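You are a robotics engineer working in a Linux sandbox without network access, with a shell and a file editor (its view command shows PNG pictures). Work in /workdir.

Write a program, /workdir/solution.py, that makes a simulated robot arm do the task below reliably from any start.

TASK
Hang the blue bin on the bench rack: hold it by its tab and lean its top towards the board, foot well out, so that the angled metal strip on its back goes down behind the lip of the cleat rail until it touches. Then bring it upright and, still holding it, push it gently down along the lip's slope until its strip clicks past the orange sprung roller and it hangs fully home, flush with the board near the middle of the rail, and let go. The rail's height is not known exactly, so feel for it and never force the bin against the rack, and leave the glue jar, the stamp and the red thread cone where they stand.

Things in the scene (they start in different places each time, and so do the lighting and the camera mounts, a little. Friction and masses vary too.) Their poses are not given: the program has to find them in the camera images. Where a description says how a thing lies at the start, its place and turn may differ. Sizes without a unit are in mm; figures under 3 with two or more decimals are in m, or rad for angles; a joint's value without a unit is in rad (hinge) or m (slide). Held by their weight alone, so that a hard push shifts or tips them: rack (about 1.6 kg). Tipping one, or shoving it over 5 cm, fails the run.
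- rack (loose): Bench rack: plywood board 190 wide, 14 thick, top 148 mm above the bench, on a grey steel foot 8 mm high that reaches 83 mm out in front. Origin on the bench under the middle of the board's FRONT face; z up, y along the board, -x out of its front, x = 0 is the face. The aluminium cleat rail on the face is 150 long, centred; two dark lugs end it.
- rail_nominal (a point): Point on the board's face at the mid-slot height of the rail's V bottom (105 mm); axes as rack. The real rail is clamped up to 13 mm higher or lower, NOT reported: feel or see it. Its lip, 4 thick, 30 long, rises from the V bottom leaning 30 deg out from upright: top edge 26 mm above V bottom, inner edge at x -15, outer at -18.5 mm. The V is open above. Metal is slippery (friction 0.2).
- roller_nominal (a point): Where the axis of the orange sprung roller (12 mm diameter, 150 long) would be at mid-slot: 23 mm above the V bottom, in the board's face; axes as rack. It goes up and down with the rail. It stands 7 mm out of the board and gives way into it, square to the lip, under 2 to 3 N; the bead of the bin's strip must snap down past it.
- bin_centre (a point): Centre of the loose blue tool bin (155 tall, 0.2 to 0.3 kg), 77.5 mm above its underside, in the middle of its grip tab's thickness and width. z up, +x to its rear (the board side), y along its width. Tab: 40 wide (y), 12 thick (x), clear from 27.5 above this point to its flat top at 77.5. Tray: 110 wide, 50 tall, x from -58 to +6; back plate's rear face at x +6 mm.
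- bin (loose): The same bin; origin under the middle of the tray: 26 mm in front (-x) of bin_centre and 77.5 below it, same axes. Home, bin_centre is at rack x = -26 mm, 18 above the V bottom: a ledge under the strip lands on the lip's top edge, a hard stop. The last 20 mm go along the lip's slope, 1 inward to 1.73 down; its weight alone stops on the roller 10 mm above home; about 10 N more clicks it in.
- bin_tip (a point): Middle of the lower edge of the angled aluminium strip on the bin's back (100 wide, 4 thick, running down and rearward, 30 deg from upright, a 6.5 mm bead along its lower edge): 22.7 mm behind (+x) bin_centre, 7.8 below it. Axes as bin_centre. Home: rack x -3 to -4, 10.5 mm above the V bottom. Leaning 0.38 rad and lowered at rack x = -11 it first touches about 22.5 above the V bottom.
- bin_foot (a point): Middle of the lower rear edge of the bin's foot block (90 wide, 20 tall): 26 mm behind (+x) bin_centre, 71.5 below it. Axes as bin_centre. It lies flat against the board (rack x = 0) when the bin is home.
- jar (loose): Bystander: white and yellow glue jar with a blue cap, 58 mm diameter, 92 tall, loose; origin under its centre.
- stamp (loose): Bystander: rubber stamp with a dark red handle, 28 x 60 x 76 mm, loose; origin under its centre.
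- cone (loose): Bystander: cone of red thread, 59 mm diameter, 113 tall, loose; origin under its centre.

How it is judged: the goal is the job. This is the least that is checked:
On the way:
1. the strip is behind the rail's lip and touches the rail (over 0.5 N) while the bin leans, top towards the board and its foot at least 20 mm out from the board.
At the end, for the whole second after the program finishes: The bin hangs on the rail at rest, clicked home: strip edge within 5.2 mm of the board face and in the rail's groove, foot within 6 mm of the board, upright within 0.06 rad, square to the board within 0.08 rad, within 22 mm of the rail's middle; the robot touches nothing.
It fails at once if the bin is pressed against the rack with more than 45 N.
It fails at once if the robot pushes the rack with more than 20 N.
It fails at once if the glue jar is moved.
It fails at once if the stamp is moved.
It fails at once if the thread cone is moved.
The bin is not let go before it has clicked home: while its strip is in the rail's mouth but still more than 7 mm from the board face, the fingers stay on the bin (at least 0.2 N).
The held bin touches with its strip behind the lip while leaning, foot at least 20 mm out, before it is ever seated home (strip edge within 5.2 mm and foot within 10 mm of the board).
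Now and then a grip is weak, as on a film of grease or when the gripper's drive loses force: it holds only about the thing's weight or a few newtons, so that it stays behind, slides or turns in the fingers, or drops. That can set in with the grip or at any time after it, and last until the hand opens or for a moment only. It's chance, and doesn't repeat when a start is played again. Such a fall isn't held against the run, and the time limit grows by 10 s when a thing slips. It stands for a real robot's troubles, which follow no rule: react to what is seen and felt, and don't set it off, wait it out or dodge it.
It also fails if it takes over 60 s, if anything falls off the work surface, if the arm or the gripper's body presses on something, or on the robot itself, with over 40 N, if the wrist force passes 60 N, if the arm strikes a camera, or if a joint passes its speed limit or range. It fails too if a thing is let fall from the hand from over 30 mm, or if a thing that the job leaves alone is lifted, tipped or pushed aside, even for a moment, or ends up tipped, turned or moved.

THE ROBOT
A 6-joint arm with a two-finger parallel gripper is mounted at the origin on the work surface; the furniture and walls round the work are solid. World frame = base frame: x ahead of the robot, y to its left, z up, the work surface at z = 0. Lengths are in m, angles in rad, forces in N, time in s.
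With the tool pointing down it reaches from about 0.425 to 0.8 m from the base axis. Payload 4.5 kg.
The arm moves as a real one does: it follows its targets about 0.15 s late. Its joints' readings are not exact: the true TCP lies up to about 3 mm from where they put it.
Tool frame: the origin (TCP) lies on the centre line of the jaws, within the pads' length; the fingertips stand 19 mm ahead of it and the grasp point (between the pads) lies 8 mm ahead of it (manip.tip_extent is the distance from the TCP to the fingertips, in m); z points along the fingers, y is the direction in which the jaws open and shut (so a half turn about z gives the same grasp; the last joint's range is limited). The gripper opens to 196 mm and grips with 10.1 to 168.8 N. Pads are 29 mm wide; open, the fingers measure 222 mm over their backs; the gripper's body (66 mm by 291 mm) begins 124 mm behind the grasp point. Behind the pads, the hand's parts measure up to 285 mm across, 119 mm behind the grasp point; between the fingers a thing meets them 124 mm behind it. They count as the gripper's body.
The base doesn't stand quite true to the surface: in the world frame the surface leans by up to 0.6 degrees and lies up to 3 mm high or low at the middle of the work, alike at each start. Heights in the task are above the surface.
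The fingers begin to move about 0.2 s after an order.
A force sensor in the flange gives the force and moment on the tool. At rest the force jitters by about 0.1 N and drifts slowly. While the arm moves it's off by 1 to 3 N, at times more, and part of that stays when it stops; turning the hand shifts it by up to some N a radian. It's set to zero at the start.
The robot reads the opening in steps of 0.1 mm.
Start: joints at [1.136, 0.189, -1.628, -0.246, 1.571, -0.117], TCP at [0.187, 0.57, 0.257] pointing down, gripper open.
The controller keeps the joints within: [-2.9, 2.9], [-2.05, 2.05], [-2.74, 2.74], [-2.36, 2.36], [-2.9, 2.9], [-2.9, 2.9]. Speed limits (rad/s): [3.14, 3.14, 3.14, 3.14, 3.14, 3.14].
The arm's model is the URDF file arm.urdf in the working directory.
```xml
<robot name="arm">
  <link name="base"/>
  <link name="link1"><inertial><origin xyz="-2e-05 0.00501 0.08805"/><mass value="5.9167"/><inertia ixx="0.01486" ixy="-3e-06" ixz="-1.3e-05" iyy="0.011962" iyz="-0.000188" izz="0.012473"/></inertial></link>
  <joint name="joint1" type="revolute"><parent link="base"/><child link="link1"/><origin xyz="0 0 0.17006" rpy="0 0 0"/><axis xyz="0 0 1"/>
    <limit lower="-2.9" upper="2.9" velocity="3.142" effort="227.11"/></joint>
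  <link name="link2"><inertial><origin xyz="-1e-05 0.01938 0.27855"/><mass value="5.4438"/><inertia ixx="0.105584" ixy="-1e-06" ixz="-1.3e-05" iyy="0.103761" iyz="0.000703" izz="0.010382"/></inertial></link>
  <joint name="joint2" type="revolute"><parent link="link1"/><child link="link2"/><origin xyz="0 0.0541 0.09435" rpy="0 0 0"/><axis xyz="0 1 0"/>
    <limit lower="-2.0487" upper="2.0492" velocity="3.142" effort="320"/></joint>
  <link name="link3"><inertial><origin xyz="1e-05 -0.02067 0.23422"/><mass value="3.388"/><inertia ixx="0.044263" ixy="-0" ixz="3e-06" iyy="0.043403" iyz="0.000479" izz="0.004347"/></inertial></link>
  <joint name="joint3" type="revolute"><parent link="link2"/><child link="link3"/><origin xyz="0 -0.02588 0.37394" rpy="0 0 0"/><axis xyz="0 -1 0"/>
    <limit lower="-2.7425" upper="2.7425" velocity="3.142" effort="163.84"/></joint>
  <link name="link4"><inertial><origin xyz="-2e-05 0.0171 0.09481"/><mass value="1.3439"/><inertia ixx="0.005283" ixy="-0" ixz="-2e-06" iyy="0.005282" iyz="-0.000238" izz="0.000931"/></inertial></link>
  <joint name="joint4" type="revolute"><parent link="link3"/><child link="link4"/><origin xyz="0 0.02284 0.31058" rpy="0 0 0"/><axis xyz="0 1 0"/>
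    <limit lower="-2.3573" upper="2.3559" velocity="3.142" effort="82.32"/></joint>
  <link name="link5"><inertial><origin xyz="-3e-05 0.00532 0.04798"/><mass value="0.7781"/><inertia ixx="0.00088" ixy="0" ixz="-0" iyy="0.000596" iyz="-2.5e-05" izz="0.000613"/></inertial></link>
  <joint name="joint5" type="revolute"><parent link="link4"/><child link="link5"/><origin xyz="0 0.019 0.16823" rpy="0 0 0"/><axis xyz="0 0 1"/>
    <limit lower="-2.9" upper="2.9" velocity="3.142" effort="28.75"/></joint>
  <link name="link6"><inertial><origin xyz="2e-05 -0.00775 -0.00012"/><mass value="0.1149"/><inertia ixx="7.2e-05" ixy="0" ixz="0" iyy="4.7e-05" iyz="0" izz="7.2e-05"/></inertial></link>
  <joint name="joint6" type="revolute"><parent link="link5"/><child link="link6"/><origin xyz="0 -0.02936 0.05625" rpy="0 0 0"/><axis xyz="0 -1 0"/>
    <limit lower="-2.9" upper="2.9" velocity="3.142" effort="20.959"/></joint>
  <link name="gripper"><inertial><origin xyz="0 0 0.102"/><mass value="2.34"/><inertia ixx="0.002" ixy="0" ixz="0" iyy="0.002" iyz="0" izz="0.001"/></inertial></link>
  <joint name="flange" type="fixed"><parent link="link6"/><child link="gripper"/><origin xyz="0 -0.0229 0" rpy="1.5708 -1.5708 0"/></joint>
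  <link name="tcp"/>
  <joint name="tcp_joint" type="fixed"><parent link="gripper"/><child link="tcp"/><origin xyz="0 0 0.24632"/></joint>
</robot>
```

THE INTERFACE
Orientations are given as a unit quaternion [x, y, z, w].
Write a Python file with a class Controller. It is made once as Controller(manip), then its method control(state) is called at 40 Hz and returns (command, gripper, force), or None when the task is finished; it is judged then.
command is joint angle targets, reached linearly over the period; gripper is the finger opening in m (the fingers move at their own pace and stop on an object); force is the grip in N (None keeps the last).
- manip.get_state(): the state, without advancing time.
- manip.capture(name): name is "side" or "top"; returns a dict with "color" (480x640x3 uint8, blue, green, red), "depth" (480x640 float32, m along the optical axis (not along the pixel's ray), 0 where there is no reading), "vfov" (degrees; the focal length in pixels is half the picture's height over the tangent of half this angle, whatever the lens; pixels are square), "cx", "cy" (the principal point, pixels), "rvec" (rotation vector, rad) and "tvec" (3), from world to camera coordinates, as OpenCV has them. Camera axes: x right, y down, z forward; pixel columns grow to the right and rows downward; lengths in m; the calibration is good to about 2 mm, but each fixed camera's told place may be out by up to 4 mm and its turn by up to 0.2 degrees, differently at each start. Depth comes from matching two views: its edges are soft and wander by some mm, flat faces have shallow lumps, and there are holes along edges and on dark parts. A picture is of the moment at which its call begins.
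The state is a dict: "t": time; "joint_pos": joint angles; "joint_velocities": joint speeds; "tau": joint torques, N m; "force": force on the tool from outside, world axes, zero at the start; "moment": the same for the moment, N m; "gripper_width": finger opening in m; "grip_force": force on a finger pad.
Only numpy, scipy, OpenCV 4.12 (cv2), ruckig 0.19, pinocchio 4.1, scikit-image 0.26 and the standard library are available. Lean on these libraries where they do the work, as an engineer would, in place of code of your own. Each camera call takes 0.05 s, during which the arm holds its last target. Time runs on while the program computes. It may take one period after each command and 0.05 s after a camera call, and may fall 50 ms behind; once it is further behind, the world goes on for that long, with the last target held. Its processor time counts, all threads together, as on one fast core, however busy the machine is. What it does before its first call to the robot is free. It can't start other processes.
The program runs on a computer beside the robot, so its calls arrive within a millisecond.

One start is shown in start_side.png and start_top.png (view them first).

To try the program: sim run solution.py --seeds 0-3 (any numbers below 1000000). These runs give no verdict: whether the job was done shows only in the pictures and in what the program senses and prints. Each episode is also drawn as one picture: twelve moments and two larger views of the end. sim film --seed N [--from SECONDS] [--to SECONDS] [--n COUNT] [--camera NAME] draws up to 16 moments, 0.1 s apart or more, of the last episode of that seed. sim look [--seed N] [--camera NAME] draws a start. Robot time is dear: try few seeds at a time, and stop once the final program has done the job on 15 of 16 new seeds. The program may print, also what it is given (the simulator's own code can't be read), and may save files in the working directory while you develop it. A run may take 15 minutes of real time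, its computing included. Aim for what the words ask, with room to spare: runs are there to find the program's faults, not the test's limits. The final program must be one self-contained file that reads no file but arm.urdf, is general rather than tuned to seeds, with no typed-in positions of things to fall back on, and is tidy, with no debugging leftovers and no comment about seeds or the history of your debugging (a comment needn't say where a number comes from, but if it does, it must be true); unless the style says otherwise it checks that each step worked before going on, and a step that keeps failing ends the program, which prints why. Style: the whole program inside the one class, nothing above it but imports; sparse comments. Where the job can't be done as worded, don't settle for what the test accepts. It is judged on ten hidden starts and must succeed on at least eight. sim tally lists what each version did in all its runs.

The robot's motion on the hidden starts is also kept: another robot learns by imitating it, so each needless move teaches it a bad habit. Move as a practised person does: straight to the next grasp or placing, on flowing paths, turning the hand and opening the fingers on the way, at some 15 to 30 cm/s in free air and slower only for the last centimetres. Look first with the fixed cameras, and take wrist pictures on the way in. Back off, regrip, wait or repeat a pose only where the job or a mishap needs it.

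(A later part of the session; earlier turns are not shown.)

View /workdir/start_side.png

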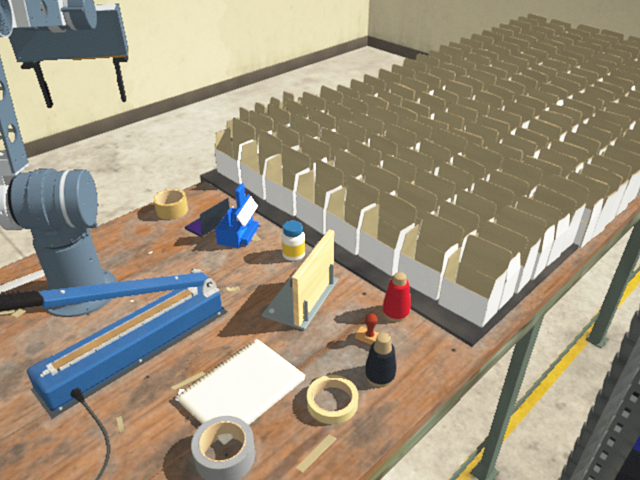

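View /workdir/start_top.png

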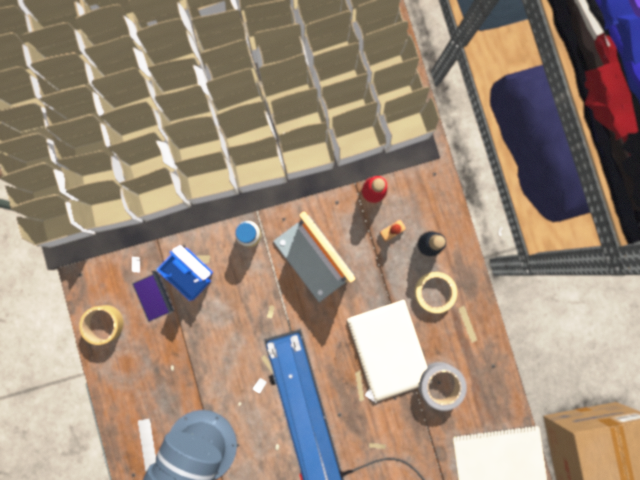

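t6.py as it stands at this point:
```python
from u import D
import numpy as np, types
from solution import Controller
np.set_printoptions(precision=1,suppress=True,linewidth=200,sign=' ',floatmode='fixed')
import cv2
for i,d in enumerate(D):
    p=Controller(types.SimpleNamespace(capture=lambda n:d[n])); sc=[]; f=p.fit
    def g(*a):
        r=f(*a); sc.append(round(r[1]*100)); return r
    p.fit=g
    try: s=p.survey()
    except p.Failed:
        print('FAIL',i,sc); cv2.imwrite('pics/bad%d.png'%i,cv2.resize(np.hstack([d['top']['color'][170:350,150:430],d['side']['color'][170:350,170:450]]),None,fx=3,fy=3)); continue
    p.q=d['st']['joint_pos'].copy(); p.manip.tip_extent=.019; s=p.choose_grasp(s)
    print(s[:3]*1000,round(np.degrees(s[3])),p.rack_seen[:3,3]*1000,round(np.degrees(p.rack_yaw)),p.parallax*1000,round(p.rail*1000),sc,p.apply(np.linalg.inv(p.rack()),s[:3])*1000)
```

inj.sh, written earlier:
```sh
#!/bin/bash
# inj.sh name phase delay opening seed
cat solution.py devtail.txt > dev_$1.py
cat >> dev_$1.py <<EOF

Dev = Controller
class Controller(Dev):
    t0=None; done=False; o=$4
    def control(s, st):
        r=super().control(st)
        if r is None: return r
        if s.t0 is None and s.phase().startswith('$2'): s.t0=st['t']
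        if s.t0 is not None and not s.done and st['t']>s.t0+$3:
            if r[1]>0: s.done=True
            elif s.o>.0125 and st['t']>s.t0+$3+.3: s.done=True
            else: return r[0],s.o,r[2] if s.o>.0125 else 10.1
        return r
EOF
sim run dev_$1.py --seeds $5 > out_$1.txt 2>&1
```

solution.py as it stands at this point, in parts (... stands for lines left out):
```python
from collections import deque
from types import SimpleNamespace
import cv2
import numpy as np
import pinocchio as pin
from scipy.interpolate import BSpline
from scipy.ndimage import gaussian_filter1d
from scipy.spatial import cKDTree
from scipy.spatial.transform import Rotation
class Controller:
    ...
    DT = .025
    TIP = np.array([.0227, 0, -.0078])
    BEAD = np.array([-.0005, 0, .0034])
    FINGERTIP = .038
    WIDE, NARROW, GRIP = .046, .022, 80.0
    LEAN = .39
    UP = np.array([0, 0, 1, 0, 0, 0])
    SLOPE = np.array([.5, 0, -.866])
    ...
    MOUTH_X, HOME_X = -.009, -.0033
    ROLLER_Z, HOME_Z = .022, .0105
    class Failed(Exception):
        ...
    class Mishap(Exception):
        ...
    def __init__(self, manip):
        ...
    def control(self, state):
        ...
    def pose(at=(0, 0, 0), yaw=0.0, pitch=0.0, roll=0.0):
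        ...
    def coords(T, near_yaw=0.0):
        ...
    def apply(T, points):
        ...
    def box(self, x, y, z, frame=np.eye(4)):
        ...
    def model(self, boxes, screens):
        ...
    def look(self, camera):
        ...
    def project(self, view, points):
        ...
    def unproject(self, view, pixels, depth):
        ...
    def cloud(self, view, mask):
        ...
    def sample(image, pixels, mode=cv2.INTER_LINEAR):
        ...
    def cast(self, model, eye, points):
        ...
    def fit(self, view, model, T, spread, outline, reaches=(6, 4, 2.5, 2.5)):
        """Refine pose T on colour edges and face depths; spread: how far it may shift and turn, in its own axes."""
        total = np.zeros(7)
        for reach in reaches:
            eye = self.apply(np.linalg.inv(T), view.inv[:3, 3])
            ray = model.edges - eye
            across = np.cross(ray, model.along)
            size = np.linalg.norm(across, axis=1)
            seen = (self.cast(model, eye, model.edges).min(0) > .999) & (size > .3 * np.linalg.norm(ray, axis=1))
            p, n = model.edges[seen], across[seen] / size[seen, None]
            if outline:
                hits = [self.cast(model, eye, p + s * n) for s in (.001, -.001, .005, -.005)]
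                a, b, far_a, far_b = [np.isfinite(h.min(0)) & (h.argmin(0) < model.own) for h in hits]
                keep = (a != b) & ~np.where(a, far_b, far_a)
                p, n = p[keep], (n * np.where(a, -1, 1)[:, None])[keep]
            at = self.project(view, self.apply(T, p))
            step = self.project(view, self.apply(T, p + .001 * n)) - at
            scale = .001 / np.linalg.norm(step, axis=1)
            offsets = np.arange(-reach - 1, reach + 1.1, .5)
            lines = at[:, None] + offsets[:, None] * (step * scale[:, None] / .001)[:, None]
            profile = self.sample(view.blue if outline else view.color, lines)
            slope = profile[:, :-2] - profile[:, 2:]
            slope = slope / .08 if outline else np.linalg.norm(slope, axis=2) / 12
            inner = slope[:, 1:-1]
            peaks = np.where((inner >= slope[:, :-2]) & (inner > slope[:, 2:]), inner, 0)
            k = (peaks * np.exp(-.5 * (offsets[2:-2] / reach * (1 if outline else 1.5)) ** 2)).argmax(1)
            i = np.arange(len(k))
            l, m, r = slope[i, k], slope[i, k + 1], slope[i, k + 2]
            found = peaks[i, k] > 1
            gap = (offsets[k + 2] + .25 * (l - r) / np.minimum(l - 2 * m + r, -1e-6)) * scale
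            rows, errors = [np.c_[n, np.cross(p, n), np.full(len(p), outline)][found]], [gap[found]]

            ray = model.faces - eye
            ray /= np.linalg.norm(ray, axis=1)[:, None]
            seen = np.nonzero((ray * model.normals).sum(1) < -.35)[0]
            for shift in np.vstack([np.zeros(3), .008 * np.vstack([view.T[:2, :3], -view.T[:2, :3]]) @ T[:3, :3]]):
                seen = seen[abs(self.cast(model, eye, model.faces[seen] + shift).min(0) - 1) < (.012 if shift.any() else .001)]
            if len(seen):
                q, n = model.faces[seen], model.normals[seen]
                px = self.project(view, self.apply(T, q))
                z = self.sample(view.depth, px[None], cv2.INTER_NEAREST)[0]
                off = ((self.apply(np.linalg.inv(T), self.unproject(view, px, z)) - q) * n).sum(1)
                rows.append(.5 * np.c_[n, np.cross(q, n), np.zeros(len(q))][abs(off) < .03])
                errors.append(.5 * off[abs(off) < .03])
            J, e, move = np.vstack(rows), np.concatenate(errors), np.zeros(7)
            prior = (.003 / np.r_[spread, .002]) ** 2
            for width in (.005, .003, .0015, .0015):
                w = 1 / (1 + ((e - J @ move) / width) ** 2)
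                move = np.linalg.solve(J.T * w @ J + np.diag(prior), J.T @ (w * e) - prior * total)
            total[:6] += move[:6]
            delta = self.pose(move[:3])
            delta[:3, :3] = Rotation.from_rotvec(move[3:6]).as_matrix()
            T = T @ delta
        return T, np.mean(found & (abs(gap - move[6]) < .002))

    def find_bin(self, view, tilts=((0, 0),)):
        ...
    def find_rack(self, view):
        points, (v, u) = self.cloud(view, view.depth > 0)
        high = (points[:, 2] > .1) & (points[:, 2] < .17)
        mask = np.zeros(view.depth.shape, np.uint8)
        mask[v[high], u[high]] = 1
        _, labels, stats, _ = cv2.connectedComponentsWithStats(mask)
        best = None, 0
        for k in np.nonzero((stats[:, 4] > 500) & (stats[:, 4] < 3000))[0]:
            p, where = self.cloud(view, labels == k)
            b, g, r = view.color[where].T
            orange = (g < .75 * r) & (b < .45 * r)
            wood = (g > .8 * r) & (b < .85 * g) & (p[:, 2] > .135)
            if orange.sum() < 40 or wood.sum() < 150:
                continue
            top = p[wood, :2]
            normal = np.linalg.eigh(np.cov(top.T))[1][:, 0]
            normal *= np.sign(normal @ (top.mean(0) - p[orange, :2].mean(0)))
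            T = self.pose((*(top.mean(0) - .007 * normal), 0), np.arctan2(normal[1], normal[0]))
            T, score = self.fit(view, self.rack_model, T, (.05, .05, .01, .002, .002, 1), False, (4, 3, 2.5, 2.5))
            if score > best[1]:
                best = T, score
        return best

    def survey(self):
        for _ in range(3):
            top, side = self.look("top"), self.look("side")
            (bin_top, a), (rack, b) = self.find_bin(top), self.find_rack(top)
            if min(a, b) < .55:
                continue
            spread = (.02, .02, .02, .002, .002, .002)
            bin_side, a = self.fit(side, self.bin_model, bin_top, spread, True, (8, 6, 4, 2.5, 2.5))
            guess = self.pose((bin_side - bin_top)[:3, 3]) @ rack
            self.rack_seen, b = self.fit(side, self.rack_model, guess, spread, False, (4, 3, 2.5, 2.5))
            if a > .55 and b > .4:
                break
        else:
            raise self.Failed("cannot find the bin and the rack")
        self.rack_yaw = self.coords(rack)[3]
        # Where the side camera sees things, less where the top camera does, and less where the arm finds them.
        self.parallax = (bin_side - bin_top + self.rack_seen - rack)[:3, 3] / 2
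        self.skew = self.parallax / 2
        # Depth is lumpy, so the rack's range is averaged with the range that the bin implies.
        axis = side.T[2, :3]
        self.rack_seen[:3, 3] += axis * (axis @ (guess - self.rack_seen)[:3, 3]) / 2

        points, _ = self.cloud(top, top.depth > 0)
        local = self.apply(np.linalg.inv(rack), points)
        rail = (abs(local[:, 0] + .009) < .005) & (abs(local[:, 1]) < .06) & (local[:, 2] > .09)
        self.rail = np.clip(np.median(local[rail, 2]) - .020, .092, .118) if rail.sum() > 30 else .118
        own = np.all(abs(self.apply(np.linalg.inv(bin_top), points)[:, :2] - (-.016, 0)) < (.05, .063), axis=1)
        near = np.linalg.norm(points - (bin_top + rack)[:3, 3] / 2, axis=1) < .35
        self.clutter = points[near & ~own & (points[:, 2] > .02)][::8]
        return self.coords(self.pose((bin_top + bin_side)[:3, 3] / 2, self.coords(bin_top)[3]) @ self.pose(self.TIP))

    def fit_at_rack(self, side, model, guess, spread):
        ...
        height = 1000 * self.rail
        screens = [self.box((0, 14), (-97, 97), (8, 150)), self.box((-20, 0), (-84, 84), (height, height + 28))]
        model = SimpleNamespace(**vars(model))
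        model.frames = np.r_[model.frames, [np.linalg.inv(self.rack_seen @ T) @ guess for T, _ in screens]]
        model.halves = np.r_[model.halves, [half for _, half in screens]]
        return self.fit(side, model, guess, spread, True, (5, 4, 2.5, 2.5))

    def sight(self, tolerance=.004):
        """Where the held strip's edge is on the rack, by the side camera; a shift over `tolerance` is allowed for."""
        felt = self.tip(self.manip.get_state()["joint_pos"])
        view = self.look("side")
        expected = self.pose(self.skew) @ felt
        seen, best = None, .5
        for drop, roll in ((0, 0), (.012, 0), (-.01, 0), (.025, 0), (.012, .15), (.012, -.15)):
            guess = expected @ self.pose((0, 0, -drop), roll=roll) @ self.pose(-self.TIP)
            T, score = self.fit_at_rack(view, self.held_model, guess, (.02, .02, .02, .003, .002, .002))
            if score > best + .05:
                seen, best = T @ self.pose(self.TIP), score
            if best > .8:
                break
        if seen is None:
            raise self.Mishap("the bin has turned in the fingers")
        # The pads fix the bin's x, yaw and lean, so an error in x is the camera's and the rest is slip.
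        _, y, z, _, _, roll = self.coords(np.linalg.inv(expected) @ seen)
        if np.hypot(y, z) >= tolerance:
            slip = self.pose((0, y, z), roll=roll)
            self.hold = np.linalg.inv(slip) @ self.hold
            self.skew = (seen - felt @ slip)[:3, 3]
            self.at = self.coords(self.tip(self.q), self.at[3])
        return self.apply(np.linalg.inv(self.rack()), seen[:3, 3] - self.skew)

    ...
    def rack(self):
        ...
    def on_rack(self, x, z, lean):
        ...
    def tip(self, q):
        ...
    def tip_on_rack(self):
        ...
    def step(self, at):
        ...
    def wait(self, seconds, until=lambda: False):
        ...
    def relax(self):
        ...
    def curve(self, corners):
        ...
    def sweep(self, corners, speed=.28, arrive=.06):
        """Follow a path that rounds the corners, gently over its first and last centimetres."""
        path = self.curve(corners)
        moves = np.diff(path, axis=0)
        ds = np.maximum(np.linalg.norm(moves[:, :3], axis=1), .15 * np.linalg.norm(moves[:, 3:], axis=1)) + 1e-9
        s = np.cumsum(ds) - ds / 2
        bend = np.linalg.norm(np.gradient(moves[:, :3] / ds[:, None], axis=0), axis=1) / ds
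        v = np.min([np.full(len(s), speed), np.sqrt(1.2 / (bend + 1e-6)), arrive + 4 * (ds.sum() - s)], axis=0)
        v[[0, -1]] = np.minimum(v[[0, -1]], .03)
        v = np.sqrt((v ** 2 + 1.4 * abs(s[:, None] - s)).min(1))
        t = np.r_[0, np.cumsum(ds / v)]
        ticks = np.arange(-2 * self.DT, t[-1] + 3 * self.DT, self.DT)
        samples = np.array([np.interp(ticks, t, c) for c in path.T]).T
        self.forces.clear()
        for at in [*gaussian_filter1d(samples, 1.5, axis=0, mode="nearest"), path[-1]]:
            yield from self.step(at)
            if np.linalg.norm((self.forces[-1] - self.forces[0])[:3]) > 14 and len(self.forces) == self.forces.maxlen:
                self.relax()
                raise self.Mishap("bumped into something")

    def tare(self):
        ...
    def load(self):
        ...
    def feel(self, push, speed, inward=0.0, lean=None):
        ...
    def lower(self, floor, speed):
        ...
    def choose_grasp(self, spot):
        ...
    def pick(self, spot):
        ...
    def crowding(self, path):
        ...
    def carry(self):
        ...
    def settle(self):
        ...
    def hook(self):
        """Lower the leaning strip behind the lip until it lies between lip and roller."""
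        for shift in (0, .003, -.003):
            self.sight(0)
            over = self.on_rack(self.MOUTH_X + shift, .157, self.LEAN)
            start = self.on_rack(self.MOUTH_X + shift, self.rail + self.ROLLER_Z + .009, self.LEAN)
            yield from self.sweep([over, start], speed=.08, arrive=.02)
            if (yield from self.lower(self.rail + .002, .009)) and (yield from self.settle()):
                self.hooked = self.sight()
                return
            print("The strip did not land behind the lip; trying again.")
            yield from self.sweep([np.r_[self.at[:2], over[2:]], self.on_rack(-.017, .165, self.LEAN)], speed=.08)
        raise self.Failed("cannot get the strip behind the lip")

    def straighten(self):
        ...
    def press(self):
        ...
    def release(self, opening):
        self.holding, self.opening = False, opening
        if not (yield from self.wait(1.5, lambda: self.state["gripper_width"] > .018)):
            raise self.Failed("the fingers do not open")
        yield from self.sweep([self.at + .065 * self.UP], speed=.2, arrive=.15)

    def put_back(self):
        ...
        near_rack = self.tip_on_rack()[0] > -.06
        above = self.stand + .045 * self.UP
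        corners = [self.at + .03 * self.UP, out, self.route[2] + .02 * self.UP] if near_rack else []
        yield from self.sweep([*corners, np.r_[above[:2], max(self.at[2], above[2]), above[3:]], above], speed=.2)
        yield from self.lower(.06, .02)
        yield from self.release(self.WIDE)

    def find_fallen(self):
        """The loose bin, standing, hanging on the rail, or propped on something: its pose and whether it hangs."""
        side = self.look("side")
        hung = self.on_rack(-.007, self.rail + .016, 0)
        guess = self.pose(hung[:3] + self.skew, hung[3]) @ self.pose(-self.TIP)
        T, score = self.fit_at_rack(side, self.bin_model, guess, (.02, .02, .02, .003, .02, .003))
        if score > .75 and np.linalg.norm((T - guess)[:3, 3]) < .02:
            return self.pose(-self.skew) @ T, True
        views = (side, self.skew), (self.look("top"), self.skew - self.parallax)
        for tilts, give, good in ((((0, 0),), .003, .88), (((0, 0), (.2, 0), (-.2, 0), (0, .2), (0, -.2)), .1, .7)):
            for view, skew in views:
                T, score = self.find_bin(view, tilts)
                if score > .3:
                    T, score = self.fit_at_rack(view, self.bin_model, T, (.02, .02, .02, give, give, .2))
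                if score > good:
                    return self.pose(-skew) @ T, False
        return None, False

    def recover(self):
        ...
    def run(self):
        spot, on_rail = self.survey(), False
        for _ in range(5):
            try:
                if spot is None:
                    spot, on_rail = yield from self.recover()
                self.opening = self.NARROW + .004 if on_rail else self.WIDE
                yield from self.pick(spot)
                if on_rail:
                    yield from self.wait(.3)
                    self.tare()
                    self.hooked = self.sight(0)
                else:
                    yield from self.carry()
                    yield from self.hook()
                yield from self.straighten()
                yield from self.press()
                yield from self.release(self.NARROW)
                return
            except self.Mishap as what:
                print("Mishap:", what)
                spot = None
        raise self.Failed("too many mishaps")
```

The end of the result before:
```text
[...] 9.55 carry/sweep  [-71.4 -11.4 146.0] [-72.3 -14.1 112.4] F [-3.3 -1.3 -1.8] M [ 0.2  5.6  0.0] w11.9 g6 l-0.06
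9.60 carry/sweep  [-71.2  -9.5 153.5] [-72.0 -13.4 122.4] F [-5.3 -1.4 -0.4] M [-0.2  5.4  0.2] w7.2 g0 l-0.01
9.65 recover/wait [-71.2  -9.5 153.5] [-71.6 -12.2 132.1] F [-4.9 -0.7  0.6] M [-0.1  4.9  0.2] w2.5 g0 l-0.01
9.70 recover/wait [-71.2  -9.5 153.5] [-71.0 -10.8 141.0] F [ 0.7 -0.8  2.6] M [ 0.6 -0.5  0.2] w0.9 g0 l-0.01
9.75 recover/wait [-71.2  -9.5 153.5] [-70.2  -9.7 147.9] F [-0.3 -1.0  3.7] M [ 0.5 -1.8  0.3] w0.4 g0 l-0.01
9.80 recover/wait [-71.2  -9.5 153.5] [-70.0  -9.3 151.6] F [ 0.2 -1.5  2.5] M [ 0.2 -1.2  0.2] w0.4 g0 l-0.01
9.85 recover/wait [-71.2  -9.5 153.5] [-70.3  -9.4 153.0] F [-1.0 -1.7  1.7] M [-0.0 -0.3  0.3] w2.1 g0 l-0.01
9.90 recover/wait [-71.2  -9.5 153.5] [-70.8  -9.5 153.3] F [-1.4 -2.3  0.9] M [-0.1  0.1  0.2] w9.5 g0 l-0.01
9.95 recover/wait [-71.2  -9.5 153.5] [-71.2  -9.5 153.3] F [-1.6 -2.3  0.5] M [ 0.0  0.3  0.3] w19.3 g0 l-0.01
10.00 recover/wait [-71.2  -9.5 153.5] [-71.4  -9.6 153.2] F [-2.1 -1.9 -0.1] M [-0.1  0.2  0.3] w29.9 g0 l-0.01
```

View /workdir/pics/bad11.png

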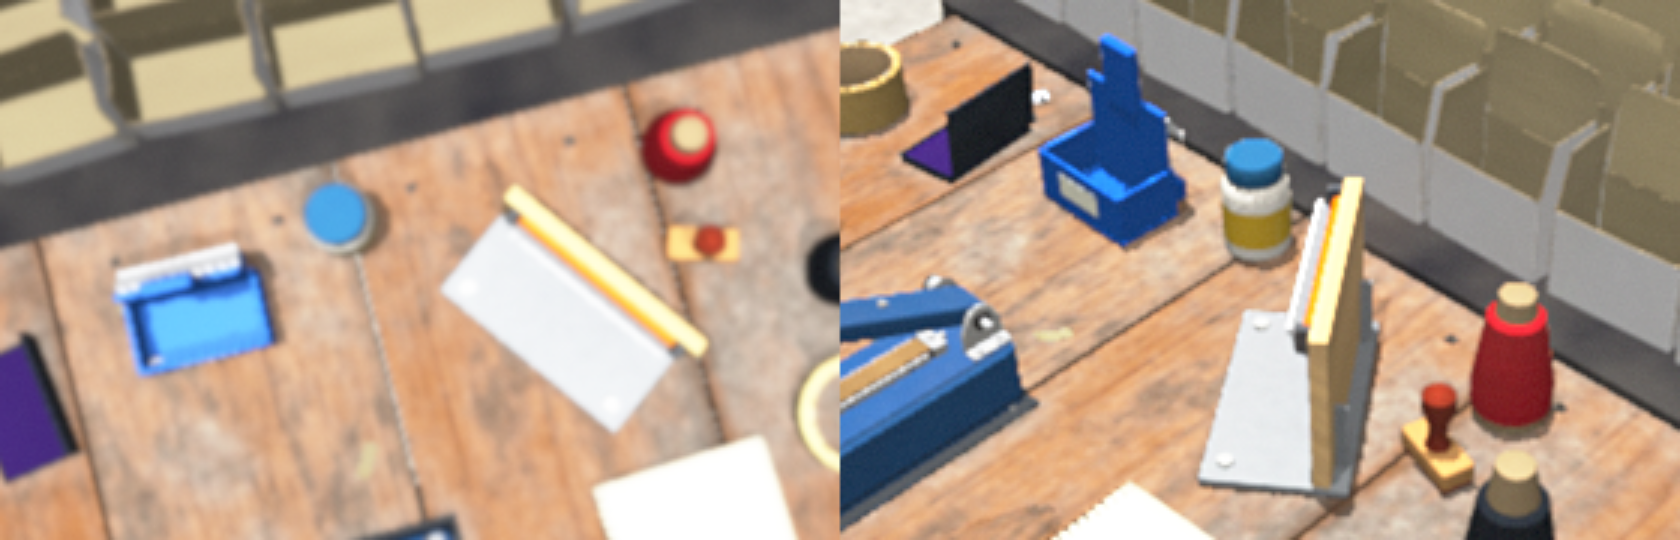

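```bash
cd /workdir; python3 - <<'E'
s=open('solution.py').read()
def rep(a,b):
    global s
    assert s.count(a)==1,(s.count(a),a); s=s.replace(a,b)
def between(a,b,new):
    global s
    i=s.index(a); j=s.index(b,i); s=s[:i]+new+s[j:]
between("        for k in np.nonzero((stats[:, 4] > 500)","    def survey(",'''        for k in np.nonzero((stats[:, 4] > 400) & (stats[:, 4] < 3000))[0]:
            p, where = self.cloud(view, labels == k)
            b, g, r = view.color[where].T
            top = p[(g > .8 * r) & (b < .9 * g) & (p[:, 2] > .132), :2]
            if len(top) < 100:
                continue
            variance, axes = np.linalg.eigh(np.cov(top.T))
            width, length = np.sqrt(12 * variance)
            if width > .04 or not .14 < length < .24:
                continue
            along = np.percentile((top - top.mean(0)) @ axes[:, 1], (2, 98)).mean()
            for normal in (axes[:, 0], -axes[:, 0]):
                T = self.pose((*(top.mean(0) + along * axes[:, 1] - .007 * normal), 0), np.arctan2(normal[1], normal[0]))
                T, score = self.fit(view, self.rack_model, T, (.05, .05, .01, .002, .002, 1), False, (4, 3, 2.5, 2.5))
                if score > best[1]:
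                    best = T, score
        return best

''')
rep("if min(a, b) < .55:","if min(a, b) < .4:")
rep("abs(gap - move[6]) < .002)","abs(gap - move[6]) < .0023)")
open('solution.py','w').write(s)
E
python3 t6.py; ./inj.sh a press 0.0 .01249 15; cat out_a.txt
```

```text
[ 482.1 -106.8   72.8] -9 [ 470.2 -402.8    0.3] -49 [ 0.4 -1.5 -4.0] 94 [94, 94, 98, 52, 98, 77] [-214.1  203.8   70.6]
[ 446.9 -105.4   72.5] 114 [ 493.3 -418.2    4.6] -66 [-3.6 -0.0  8.8] 106 [96, 95, 95, 34, 93, 84] [-304.9   84.8   72.2]
[458.9 -79.8  73.7] 18 [ 491.6 -366.3   -1.4] -68 [-4.8 -0.2 -5.1] 114 [98, 98, 100, 47, 98, 72] [-279.1   73.4   72.5]
[452.3 -58.6  70.9] 56 [ 474.9 -331.7   -1.7] -36 [ 4.3 -8.0 -1.0] 100 [89, 90, 69, 97, 100, 90] [-175.3  205.2   72.1]
[ 500.3 -132.6   72.0] -10 [ 466.7 -404.0    2.4] -61 [-1.4 -0.7  4.2] 114 [99, 100, 99, 37, 96, 88] [-221.1  160.1   71.7]
[458.8 -34.2  72.1] 26 [ 472.4 -385.7   -1.9] -66 [ 3.1 -3.4 -1.7] 106 [95, 95, 97, 53, 98, 88] [-324.8  130.5   73.2]
[476.6 -51.7  74.8] -28 [ 492.8 -387.8    2.2] -56 [ 1.8  1.4 -1.5] 118 [95, 94, 100, 38, 98, 82] [-287.0  176.9   71.8]
[459.9 -83.5  72.1] 4 [ 452.6 -336.5    0.4] -53 [-4.0 -0.1  0.8] 116 [93, 93, 98, 73, 95, 86] [-197.9  157.5   72.2]
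[501.6 -68.8  67.0] 15 [ 460.0 -382.4   -4.8] -58 [-4.9 -8.4 -2.8] 107 [97, 97, 97, 68, 97, 75] [-243.1  195.2   70.4]
[492.2 -48.7  68.5] 23 [ 483.1 -353.5   -4.5] -67 [-0.3  4.6 -2.4] 118 [99, 99, 16, 23, 100, 59, 83, 76] [-279.9  126.8   71.8]
[424.6 -43.0  69.5] 101 [ 492.0 -356.6   -0.1] -49 [-0.9 -3.0  3.8] 99 [87, 88, 99, 71, 98, 85] [-278.7  155.9   71.4]
[480.7 -15.1  71.9] 14 [ 463.0 -351.6    0.7] -39 [-5.2 -1.6  4.8] 112 [97, 96, 47, 100, 83, 75] [-200.6  269.6   73.5]
[ 440.1 -128.2   70.0] -69 [ 410.1 -308.8   -3.3] -65 [ 2.8  2.8 -3.3] 104 [98, 98, 84, 55, 92, 69] [-150.8  106.6   71.6]
[ 462.9    6.0   72.3] 35 [ 484.3 -431.3   -3.9] -44 [ -1.6 -11.4  -4.1] 100 [99, 97, 64, 99, 90, 82] [-316.1  294.8   74.1]
[ 391.5 -177.2   68.4] -111 [ 461.6 -370.2   -3.0] -53 [ 2.3  1.5 -0.8] 118 [92, 92, 100, 71, 99, 89] [-196.1   61.9   71.0]
[ 441.1   18.6   69.2] 101 [ 479.7 -288.5    1.5] -44 [-5.4  0.3  4.5] 106 [75, 72, 57, 85, 79, 87] [-241.9  194.0   69.9]
[450.7 -37.4  73.7] 53 [ 469.2 -331.2    6.2] -57 [ 2.4  0.9  8.1] 100 [90, 91, 99, 72, 97, 81] [-255.4  147.0   71.6]
[ 455.2 -126.7   68.1] -77 [ 495.1 -395.5   -1.4] -57 [ 4.8  8.5  3.1] 107 [99, 99, 100, 48, 97, 76] [-250.0  115.9   71.1]
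[455.6 -77.9  71.0] 45 [ 519.1 -379.1   -2.2] -52 [ 8.3 -0.8 -3.8] 98 [93, 95, 99, 50, 98, 88] [-272.5  140.5   71.3]
[437.5 -68.0  73.9] 113 [ 492.7 -444.7    4.8] -46 [ 2.7 -2.0  6.4] 109 [83, 85, 99, 39, 96, 87] [-308.5  221.1   72.4]
[461.0 -39.8  71.4] -49 [ 459.4 -339.8   -0.6] -52 [ 0.9 -7.6  0.6] 103 [98, 98, 99, 74, 93, 90] [-232.3  183.9   72.4]
[431.2 -73.0  73.7] -105 [ 488.9 -408.5    1.8] -48 [-8.4 -3.6  1.6] 105 [94, 95, 100, 62, 98, 92] [-288.9  178.0   72.7]
[462.6 -90.6  72.2] -6 [ 516.1 -376.0    0.5] -41 [ 3.9 -2.7  0.4] 94 [95, 95, 70, 99, 98, 83] [-224.4  181.7   71.8]
[ 458.4 -103.9   71.3] 51 [ 475.2 -357.3    2.2] -45 [ 5.5  3.3  3.9] 108 [96, 97, 52, 100, 93, 89] [-188.9  172.0   71.0]
[466.0 -70.8  75.3] -61 [ 480.5 -363.7    0.8] -36 [ 1.2 -2.1 -3.3] 105 [98, 98, 74, 98, 87, 92] [-184.0  227.0   72.9]
[ 481.2   11.7   77.5] 42 [ 425.4 -230.1    4.9] -45 [-1.7 -1.1 -2.0] 106 [93, 93, 64, 99, 90, 87] [-131.9  209.4   71.6]
[474.2  -8.7  73.8] -5 [ 493.7 -367.1   -1.2] -56 [ 5.2 -1.3 -3.2] 107 [88, 88, 98, 69, 96, 78] [-307.5  183.6   73.4]
[453.7 -45.1  71.2] -73 [ 501.1 -393.0   -0.4] -50 [ 7.9 -4.9  1.7] 110 [96, 96, 100, 49, 95, 92] [-294.1  186.5   72.4]
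[ 419.6   28.4   69.2] 90 [ 488.6 -322.4    0.1] -46 [-6.7  1.2  4.6] 108 [63, 63, 99, 73, 95, 88] [-303.9  190.8   71.3]
[453.2 -58.6  74.2] -63 [ 461.5 -387.1    2.1] -49 [ 0.7  3.4  0.4] 105 [96, 96, 100, 42, 91, 91] [-254.1  211.1   72.3]
[441.2 -66.2  72.0] -86 [ 473.9 -377.1    2.2] -62 [ 6.1 -6.7  3.3] 114 [93, 93, 100, 47, 97, 85] [-284.6  120.1   71.4]
[ 441.2 -123.3   73.7] -63 [ 491.9 -335.1    2.9] -62 [ 1.9 -7.9  2.4] 95 [98, 98, 99, 80, 91, 78] [-207.0   53.3   72.0]
seed 15: ran (16.55 s, 0.07 s of it while the program computed)
  peaks (forces smoothed over 0.04 s; joint_speed as a share of its limit): {'wrist_N': 11.89, 'joint_speed': 0.69}
  printed:
    logs/f40f4c.pkl
      see 7.0 [98] slip [ 3.2 -2.1 -0.2] kin [-20.6  -0.1 165.1] seen [-25.4   3.1 164.8] z-rail 59.6 roll -0.000
      see 9.3 [91] slip [0. 0. 0.] kin [-10.4  -0.2 129.6] seen [ -9.1   0.7 130.1] z-rail 24.9 roll 0.000
      see 14.2 [95] slip [ 2.4 16.5 -0.1] kin [ -1.7   0.3 100.4] seen [ -3.5   2.7 116.9] z-rail 11.7 roll 0.001
    0.0 pick, 4.6 carry, 7.0 hook, 9.3 straighten, 10.8 press, 14.2 release, 15.2  | min grip 0.0
seed 15 drawn, picture: /workdir/pics/film_51_15.png
1 run
```

```bash
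cd /workdir; python3 - <<'E'
s=open('solution.py').read()
def rep(a,b):
    global s
    assert s.count(a)==1,(s.count(a),a); s=s.replace(a,b)
def between(a,b,new):
    global s
    i=s.index(a); j=s.index(b,i); s=s[:i]+new+s[j:]
between("            along = np.percentile","    def survey(",'''            middle = top.mean(0) + axes[:, 1] * np.percentile((top - top.mean(0)) @ axes[:, 1], (2, 98)).mean()
            # The rail widens the board's front side.
            normal = axes[:, 0] * np.sign(axes[:, 0] @ (middle - p[:, :2].mean(0)))
            guess = self.pose((*(middle - .007 * normal), 0), np.arctan2(normal[1], normal[0]))
            best = max(best, self.fit_rack(view, guess, (.05, .05, .01, .002, .002, 1)), key=lambda found: found[1])
        return best

    def fit_rack(self, view, guess, spread):
        return max((self.fit(view, self.rack_model, guess @ self.pose((x, 0, 0)), spread, False, (4, 3, 2.5, 2.5))
                    for x in (0, -.005, .005)), key=lambda found: found[1])

''')
rep("self.fit(side, self.rack_model, guess, spread, False, (4, 3, 2.5, 2.5))","self.fit_rack(side, guess, spread)")
rep(".15 * np.linalg.norm(moves[:, 3:]",".17 * np.linalg.norm(moves[:, 3:]")
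open('solution.py','w').write(s)
s=open('t6.py').read()
s+='''
    if i in (2,12,15,28):
        t,sd=p.look('top'),p.look('side'); row=[]
        for v,m,T in ((t,p.bin_model,p.find_bin(t)[0]),(t,p.rack_model,p.find_rack(t)[0]),(sd,p.rack_model,p.rack_seen)):
            e=m.edges[p.cast(m,p.apply(np.linalg.inv(T),v.inv[:3,3]),m.edges).min(0)>.999]
            im=cv2.resize(v.color.astype(np.uint8),None,fx=4,fy=4,interpolation=cv2.INTER_CUBIC); u=(p.project(v,p.apply(T,e))*4+2).astype(int)
            for a in u: cv2.circle(im,tuple(a.tolist()),1,(0,120,0),-1)
            x,y=(u.min(0)+u.max(0))//2; row.append(im[y-220:y+220,x-220:x+220])
        ims.append(np.hstack(row))
cv2.imwrite('pics/f.png',np.vstack(ims))
'''
open('t6.py','w').write('ims=[]\n'+s)
E
python3 t6.py
```

View /workdir/pics/f.png

```text
[ 482.1 -106.8   72.8] -9 [ 470.1 -402.8    0.3] -49 [ 0.4 -1.4 -4.0] 94 [94, 94, 98, 98, 98, 98, 77, 78, 77] [-214.0  203.8   70.6]
[ 446.9 -105.4   72.5] 114 [ 493.2 -418.1    4.6] -66 [-3.6  0.0  8.7] 106 [96, 95, 95, 94, 94, 93, 84, 84, 83] [-304.8   84.9   72.3]
[458.9 -79.8  73.7] 18 [ 491.4 -367.1   -1.0] -68 [-5.1 -0.9 -4.6] 114 [98, 98, 100, 100, 100, 98, 72, 71, 74] [-279.5   73.6   72.4]
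[452.3 -58.6  70.9] 56 [ 474.9 -331.7   -1.7] -36 [ 4.3 -8.0 -1.0] 100 [89, 90, 97, 97, 97, 100, 90, 90, 90] [-175.3  205.2   72.1]
[ 500.3 -132.6   72.0] -10 [ 466.7 -404.0    2.4] -61 [-1.4 -0.6  4.2] 114 [99, 100, 99, 99, 99, 96, 88, 89, 87] [-221.1  160.1   71.7]
[458.8 -34.2  72.1] 26 [ 472.4 -385.7   -1.9] -66 [ 3.1 -3.4 -1.7] 106 [95, 95, 97, 98, 97, 98, 88, 87, 89] [-324.9  130.4   73.2]
[476.6 -51.7  74.8] -28 [ 492.8 -387.8    2.2] -56 [ 1.8  1.4 -1.5] 118 [95, 94, 100, 100, 100, 98, 82, 81, 82] [-287.0  176.9   71.8]
[459.9 -83.5  72.1] 4 [ 452.7 -336.5    0.4] -53 [-4.0 -0.1  0.8] 116 [93, 93, 98, 98, 98, 95, 86, 85, 87] [-197.9  157.5   72.2]
[501.6 -68.8  67.0] 15 [ 460.0 -382.4   -4.8] -58 [-4.9 -8.5 -2.8] 107 [97, 97, 97, 97, 97, 97, 75, 74, 74] [-243.3  195.1   70.4]
[492.2 -48.7  68.5] 23 [ 483.0 -353.5   -4.5] -67 [-0.3  4.6 -2.3] 118 [99, 99, 16, 16, 16, 100, 100, 100, 83, 76, 78, 77] [-279.9  126.8   71.8]
[424.6 -43.0  69.5] 101 [ 492.0 -356.6   -0.1] -49 [-0.9 -3.0  3.8] 99 [87, 88, 99, 99, 99, 98, 85, 85, 85] [-278.7  155.9   71.4]
[480.7 -15.1  71.9] 14 [ 463.0 -351.6    0.7] -39 [-5.2 -1.6  4.8] 112 [97, 96, 100, 98, 100, 83, 75, 75, 75] [-200.6  269.6   73.5]
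[ 440.1 -128.2   70.0] -69 [ 410.1 -308.8   -3.3] -65 [ 2.8  2.8 -3.3] 104 [98, 98, 84, 84, 84, 92, 69, 69, 68] [-150.8  106.6   71.6]
[ 462.9    6.0   72.3] 35 [ 484.3 -431.3   -3.9] -44 [ -1.5 -11.4  -4.1] 100 [99, 97, 99, 99, 99, 90, 82, 82, 83] [-316.1  294.8   74.1]
[ 391.5 -177.2   68.4] -111 [ 461.5 -370.2   -3.0] -53 [ 2.2  1.5 -0.8] 118 [92, 92, 100, 100, 100, 99, 89, 88, 89] [-196.1   62.0   71.0]
[ 441.1   18.6   69.2] 101 [ 479.8 -288.3    1.5] -44 [-5.4  0.5  4.5] 106 [75, 72, 85, 86, 86, 79, 86, 87, 87] [-241.8  193.9   69.9]
[450.7 -37.4  73.7] 53 [ 469.2 -331.1    6.2] -57 [ 2.4  0.9  8.1] 100 [90, 91, 99, 99, 99, 97, 81, 81, 81] [-255.4  147.0   71.6]
[ 455.2 -126.7   68.1] -77 [ 495.1 -395.5   -1.4] -57 [ 4.8  8.5  3.1] 107 [99, 99, 100, 100, 100, 97, 76, 76, 76] [-250.0  115.9   71.1]
[455.6 -77.9  71.0] 45 [ 519.1 -379.1   -2.2] -52 [ 8.3 -0.7 -3.9] 98 [93, 95, 99, 100, 100, 98, 88, 88, 88] [-272.6  140.4   71.3]
[437.5 -68.0  73.9] 113 [ 492.7 -444.7    4.8] -46 [ 2.7 -2.0  6.4] 109 [83, 85, 99, 99, 99, 96, 87, 87, 87] [-308.5  221.1   72.4]
[461.0 -39.8  71.4] -49 [ 459.4 -339.8   -0.6] -52 [ 0.9 -7.6  0.6] 103 [98, 98, 99, 99, 99, 93, 90, 89, 90] [-232.3  183.9   72.4]
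[431.2 -73.0  73.7] -105 [ 488.9 -408.5    1.8] -48 [-8.4 -3.6  1.6] 105 [94, 95, 100, 100, 100, 98, 92, 92, 91] [-288.9  178.0   72.7]
[462.6 -90.6  72.2] -6 [ 516.0 -376.0    0.6] -41 [ 3.9 -2.6  0.4] 94 [95, 95, 99, 100, 100, 98, 83, 83, 83] [-224.4  181.8   71.8]
[ 458.4 -103.9   71.3] 51 [ 475.1 -357.2    2.2] -45 [ 5.5  3.3  3.9] 108 [96, 97, 100, 100, 100, 93, 89, 91, 87] [-188.8  172.0   71.0]
[466.0 -70.8  75.3] -61 [ 480.5 -363.7    0.8] -36 [ 1.2 -2.1 -3.3] 105 [98, 98, 98, 41, 98, 87, 92, 92, 92] [-184.0  227.0   72.9]
[ 481.2   11.7   77.5] 42 [ 425.3 -230.0    4.9] -45 [-1.7 -1.0 -2.0] 106 [93, 93, 99, 99, 99, 90, 87, 88, 87] [-131.9  209.4   71.6]
[474.2  -8.7  73.8] -5 [ 493.8 -367.0   -1.1] -56 [ 5.3 -1.2 -3.1] 107 [88, 88, 98, 48, 98, 96, 78, 79, 78] [-307.5  183.5   73.3]
[453.7 -45.1  71.2] -73 [ 501.1 -393.0   -0.4] -50 [ 7.9 -4.9  1.7] 110 [96, 96, 100, 100, 100, 95, 92, 93, 93] [-294.1  186.5   72.4]
[ 419.6   28.4   69.2] 90 [ 488.6 -322.4    0.1] -46 [-6.7  1.2  4.6] 108 [63, 63, 99, 44, 98, 95, 88, 89, 88] [-303.9  190.8   71.3]
[453.2 -58.6  74.2] -63 [ 461.5 -387.1    2.1] -49 [ 0.7  3.4  0.4] 105 [96, 96, 100, 100, 100, 91, 91, 92, 91] [-254.1  211.1   72.3]
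[441.2 -66.2  72.0] -86 [ 473.9 -377.0    2.2] -62 [ 6.1 -6.6  3.3] 114 [93, 93, 100, 100, 100, 97, 85, 85, 85] [-284.5  120.1   71.4]
[ 441.2 -123.3   73.7] -63 [ 491.9 -335.1    2.8] -62 [ 1.9 -7.8  2.4] 95 [98, 98, 99, 99, 99, 91, 78, 78, 78] [-206.9   53.3   72.0]
```

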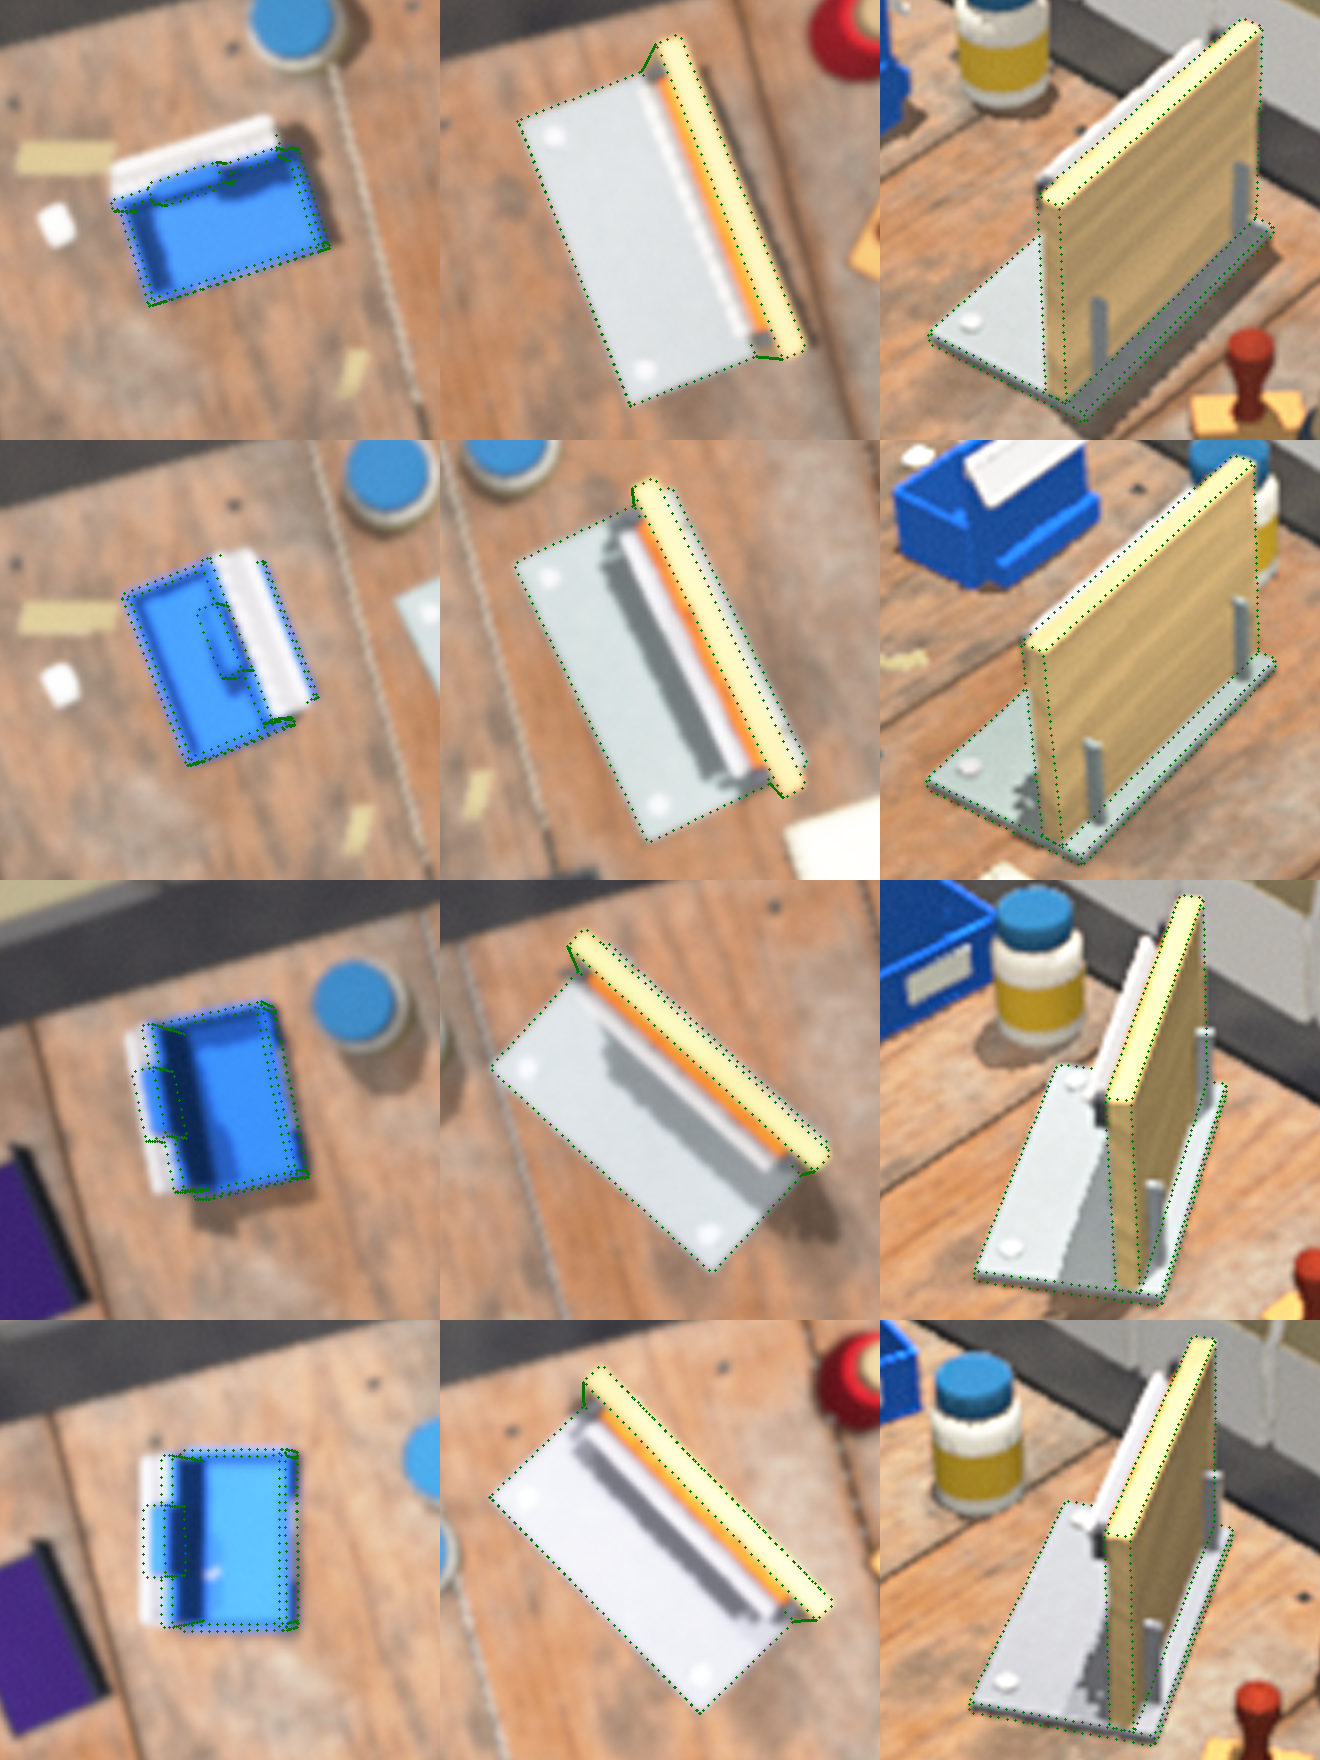

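```bash
cd /workdir; python3 - <<'E'
s=open('solution.py').read()
def rep(a,b,n=1):
    global s
    assert s.count(a)==n,(s.count(a),a); s=s.replace(a,b)
def between(a,b,new):
    global s
    i=s.index(a); j=s.index(b,i); s=s[:i]+new+s[j:]
rep("""            normal = axes[:, 0] * np.sign(axes[:, 0] @ (middle - p[:, :2].mean(0)))
""","""            across = (p[:, :2] - middle) @ axes[:, 0]
            normal = -axes[:, 0] * np.sign(across[abs(across) < .025].mean())
""")
rep('''    def sight(self, tolerance=.004):
        """Where the held strip's edge is on the rack, by the side camera; a shift over `tolerance` is allowed for."""''','''    def sight(self, align=False):
        """Where the side camera sees the held strip's edge on the rack; allows for slip, and for any error if aligning."""''')
rep('''        if seen is None:
            raise self.Mishap("the bin has turned in the fingers")
''','''        if seen is None and align:
            raise self.Mishap("the bin has shifted too far in the fingers")
        if seen is None:
            return self.tip_on_rack()
''')
rep("if np.hypot(y, z) >= tolerance:","if align or np.hypot(y, z) > .004:")
rep("self.hooked = self.sight(0)","self.hooked = self.sight()")
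rep("self.sight(0)","self.sight(align=True)")
rep(".065 * self.UP",".07 * self.UP")
between("    def find_fallen(","        views = (side",'''    def find_hanging(self, side):
        hung = self.on_rack(-.006, self.rail + .014, 0)
        guess = self.pose(hung[:3] + self.skew, hung[3]) @ self.pose(-self.TIP)
        T, score = self.fit_at_rack(side, self.bin_model, guess, (.02, .02, .02, .003, .02, .003))
        return self.pose(-self.skew) @ T, score * (np.linalg.norm((T - guess)[:3, 3]) < .025)

    def find_fallen(self):
        """The loose bin, hanging on the rail, standing, or propped on something: its pose and whether it hangs."""
        side = self.look("side")
        T, score = self.find_hanging(side)
        if score > .7:
            return T, True
''')
rep('''                yield from self.release(self.NARROW)
''','''                yield from self.release(self.NARROW)
                if self.find_hanging(self.look("side"))[1] < .45:
                    raise self.Mishap("the bin did not stay on the rail")
''')
open('solution.py','w').write(s)
s=open('devtail.txt').read()
s=s.replace("def sight(s,*a):","def find_hanging(s,v):\n        r=super().find_hanging(v); print('  hanging %.2f'%r[1],s.coords(np.linalg.inv(s.rack())@r[0]@s.pose(s.TIP))*1000,'rail',round(s.rail*1000)); return r\n    def sight(s,**a):").replace("super().sight(*a)","super().sight(**a)")
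open('devtail.txt','w').write(s)
E
python3 t6.py | cut -c1-60 | awk '{print $0}' | grep -c FAIL
cat solution.py devtail.txt > dev_m.py; echo "Controller.MOUTH_X=-.0155" >> dev_m.py
cat solution.py devtail.txt > dev_p.py; cat >> dev_p.py <<'E'
Dev=Controller
class Controller(Dev):
    once=True
    def sight(s,**a):
        if s.once: s.once=False; raise s.Mishap('injected')
        return super().sight(**a)
E
sim run dev_m.py --seeds 16; sim run dev_p.py --seeds 17; ./inj.sh a hook 0.1 .02 3; cat out_a.txt
```

```text
0
seed 16: ran (12.56 s, 0.08 s of it while the program computed)
  peaks (forces smoothed over 0.04 s; joint_speed as a share of its limit): {'wrist_N': 25.72, 'joint_speed': 0.41}
  printed:
    logs/bf3808.pkl
      see 6.6 [96] slip [-1.5  1.4  0.4] kin [-20.1  -0.1 165.2] seen [-17.6  -1.6 165.7] z-rail 58.5 roll 0.000
      see 8.0 [99] slip [0. 0. 0.] kin [-14.5   0.2 134.5] seen [-14.2   0.2 134.2] z-rail 26.9 roll -0.001
      see 9.8 [100] slip [0. 0. 0.] kin [-11.7   0.5 134.5] seen [-13.3   0.2 133.4] z-rail 26.2 roll -0.001
      see 10.5 [100] slip [0. 0. 0.] kin [ -9.7   1.  134.4] seen [-10.4  -0.1 134.4] z-rail 27.1 roll -0.001
      see 11.2 [100] slip [0. 0. 0.] kin [ -7.5   1.5 134.3] seen [ -8.6   1.3 133.3] z-rail 26.1 roll -0.001
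    Stopped: the bin does not click home
    0.0 pick, 4.3 carry, 6.6 hook, 8.0 straighten, 9.4 press, 11.2  | min grip 69.82681274414062
seed 16 drawn, picture: /workdir/pics/film_52_16.png
1 run
seed 17: ran (22.37 s, 0.09 s of it while the program computed)
  peaks (forces smoothed over 0.04 s; joint_speed as a share of its limit): {'wrist_N': 13.93, 'joint_speed': 0.53}
  printed:
    logs/b08451.pkl
    Mishap: injected
      hanging 0.09 [ -3.6   2.4 113.9   0.   -0.6   0. ] rail 99
      see 14.0 [98] slip [ 0.2 -0.9  0.7] kin [-20.2  -0.4 165.1] seen [-22.9  -0.2 165.3] z-rail 66.4 roll 0.001
      see 17.0 [100] slip [-0.  0.  0.] kin [-10.5  -0.2 120.3] seen [-11.1   0.8 118.3] z-rail 19.4 roll 0.000
      see 20.0 [95] slip [-0.  0.  0.] kin [ -2.3  -0.  108.6] seen [ -3.1   0.7 107.2] z-rail 8.3 roll -0.000
      hanging 0.97 [ -3.6   0.5 106.6   0.7   2.9   0.3] rail 99
    0.0 pick, 4.8 carry, 6.8 recover, 10.6 pick, 12.1 carry, 14.0 hook, 17.0 straighten, 18.5 press, 20.0 release, 21.0  | min grip 68.32772612571716
seed 17 drawn, picture: /workdir/pics/film_53_17.png
1 run
seed 3: ran (8.75 s, 0.1 s of it while the program computed)
  peaks (forces smoothed over 0.04 s; joint_speed as a share of its limit): {'wrist_N': 60.2, 'joint_speed': 0.56}
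  printed:
    logs/c1f6a7.pkl
      see 6.9 [99] slip [3.7 0.1 0.5] kin [-20.    0.1 165.3] seen [-19.6   3.8 165.2] z-rail 71.3 roll 0.001
    Mishap: the tab slid out of the fingers
      hanging 0.86 [-14.8  -1.4 103.4  -0.2   1.3   0.7] rail 94
    Mishap: bumped into something
    Stopped: the move is out of the arm's reach
    0.0 pick, 4.7 carry, 6.9 hook, 7.6 recover, 8.1 pick, 8.5  | min grip 0.0
seed 3 drawn, picture: /workdir/pics/film_54_3.png
1 run
```

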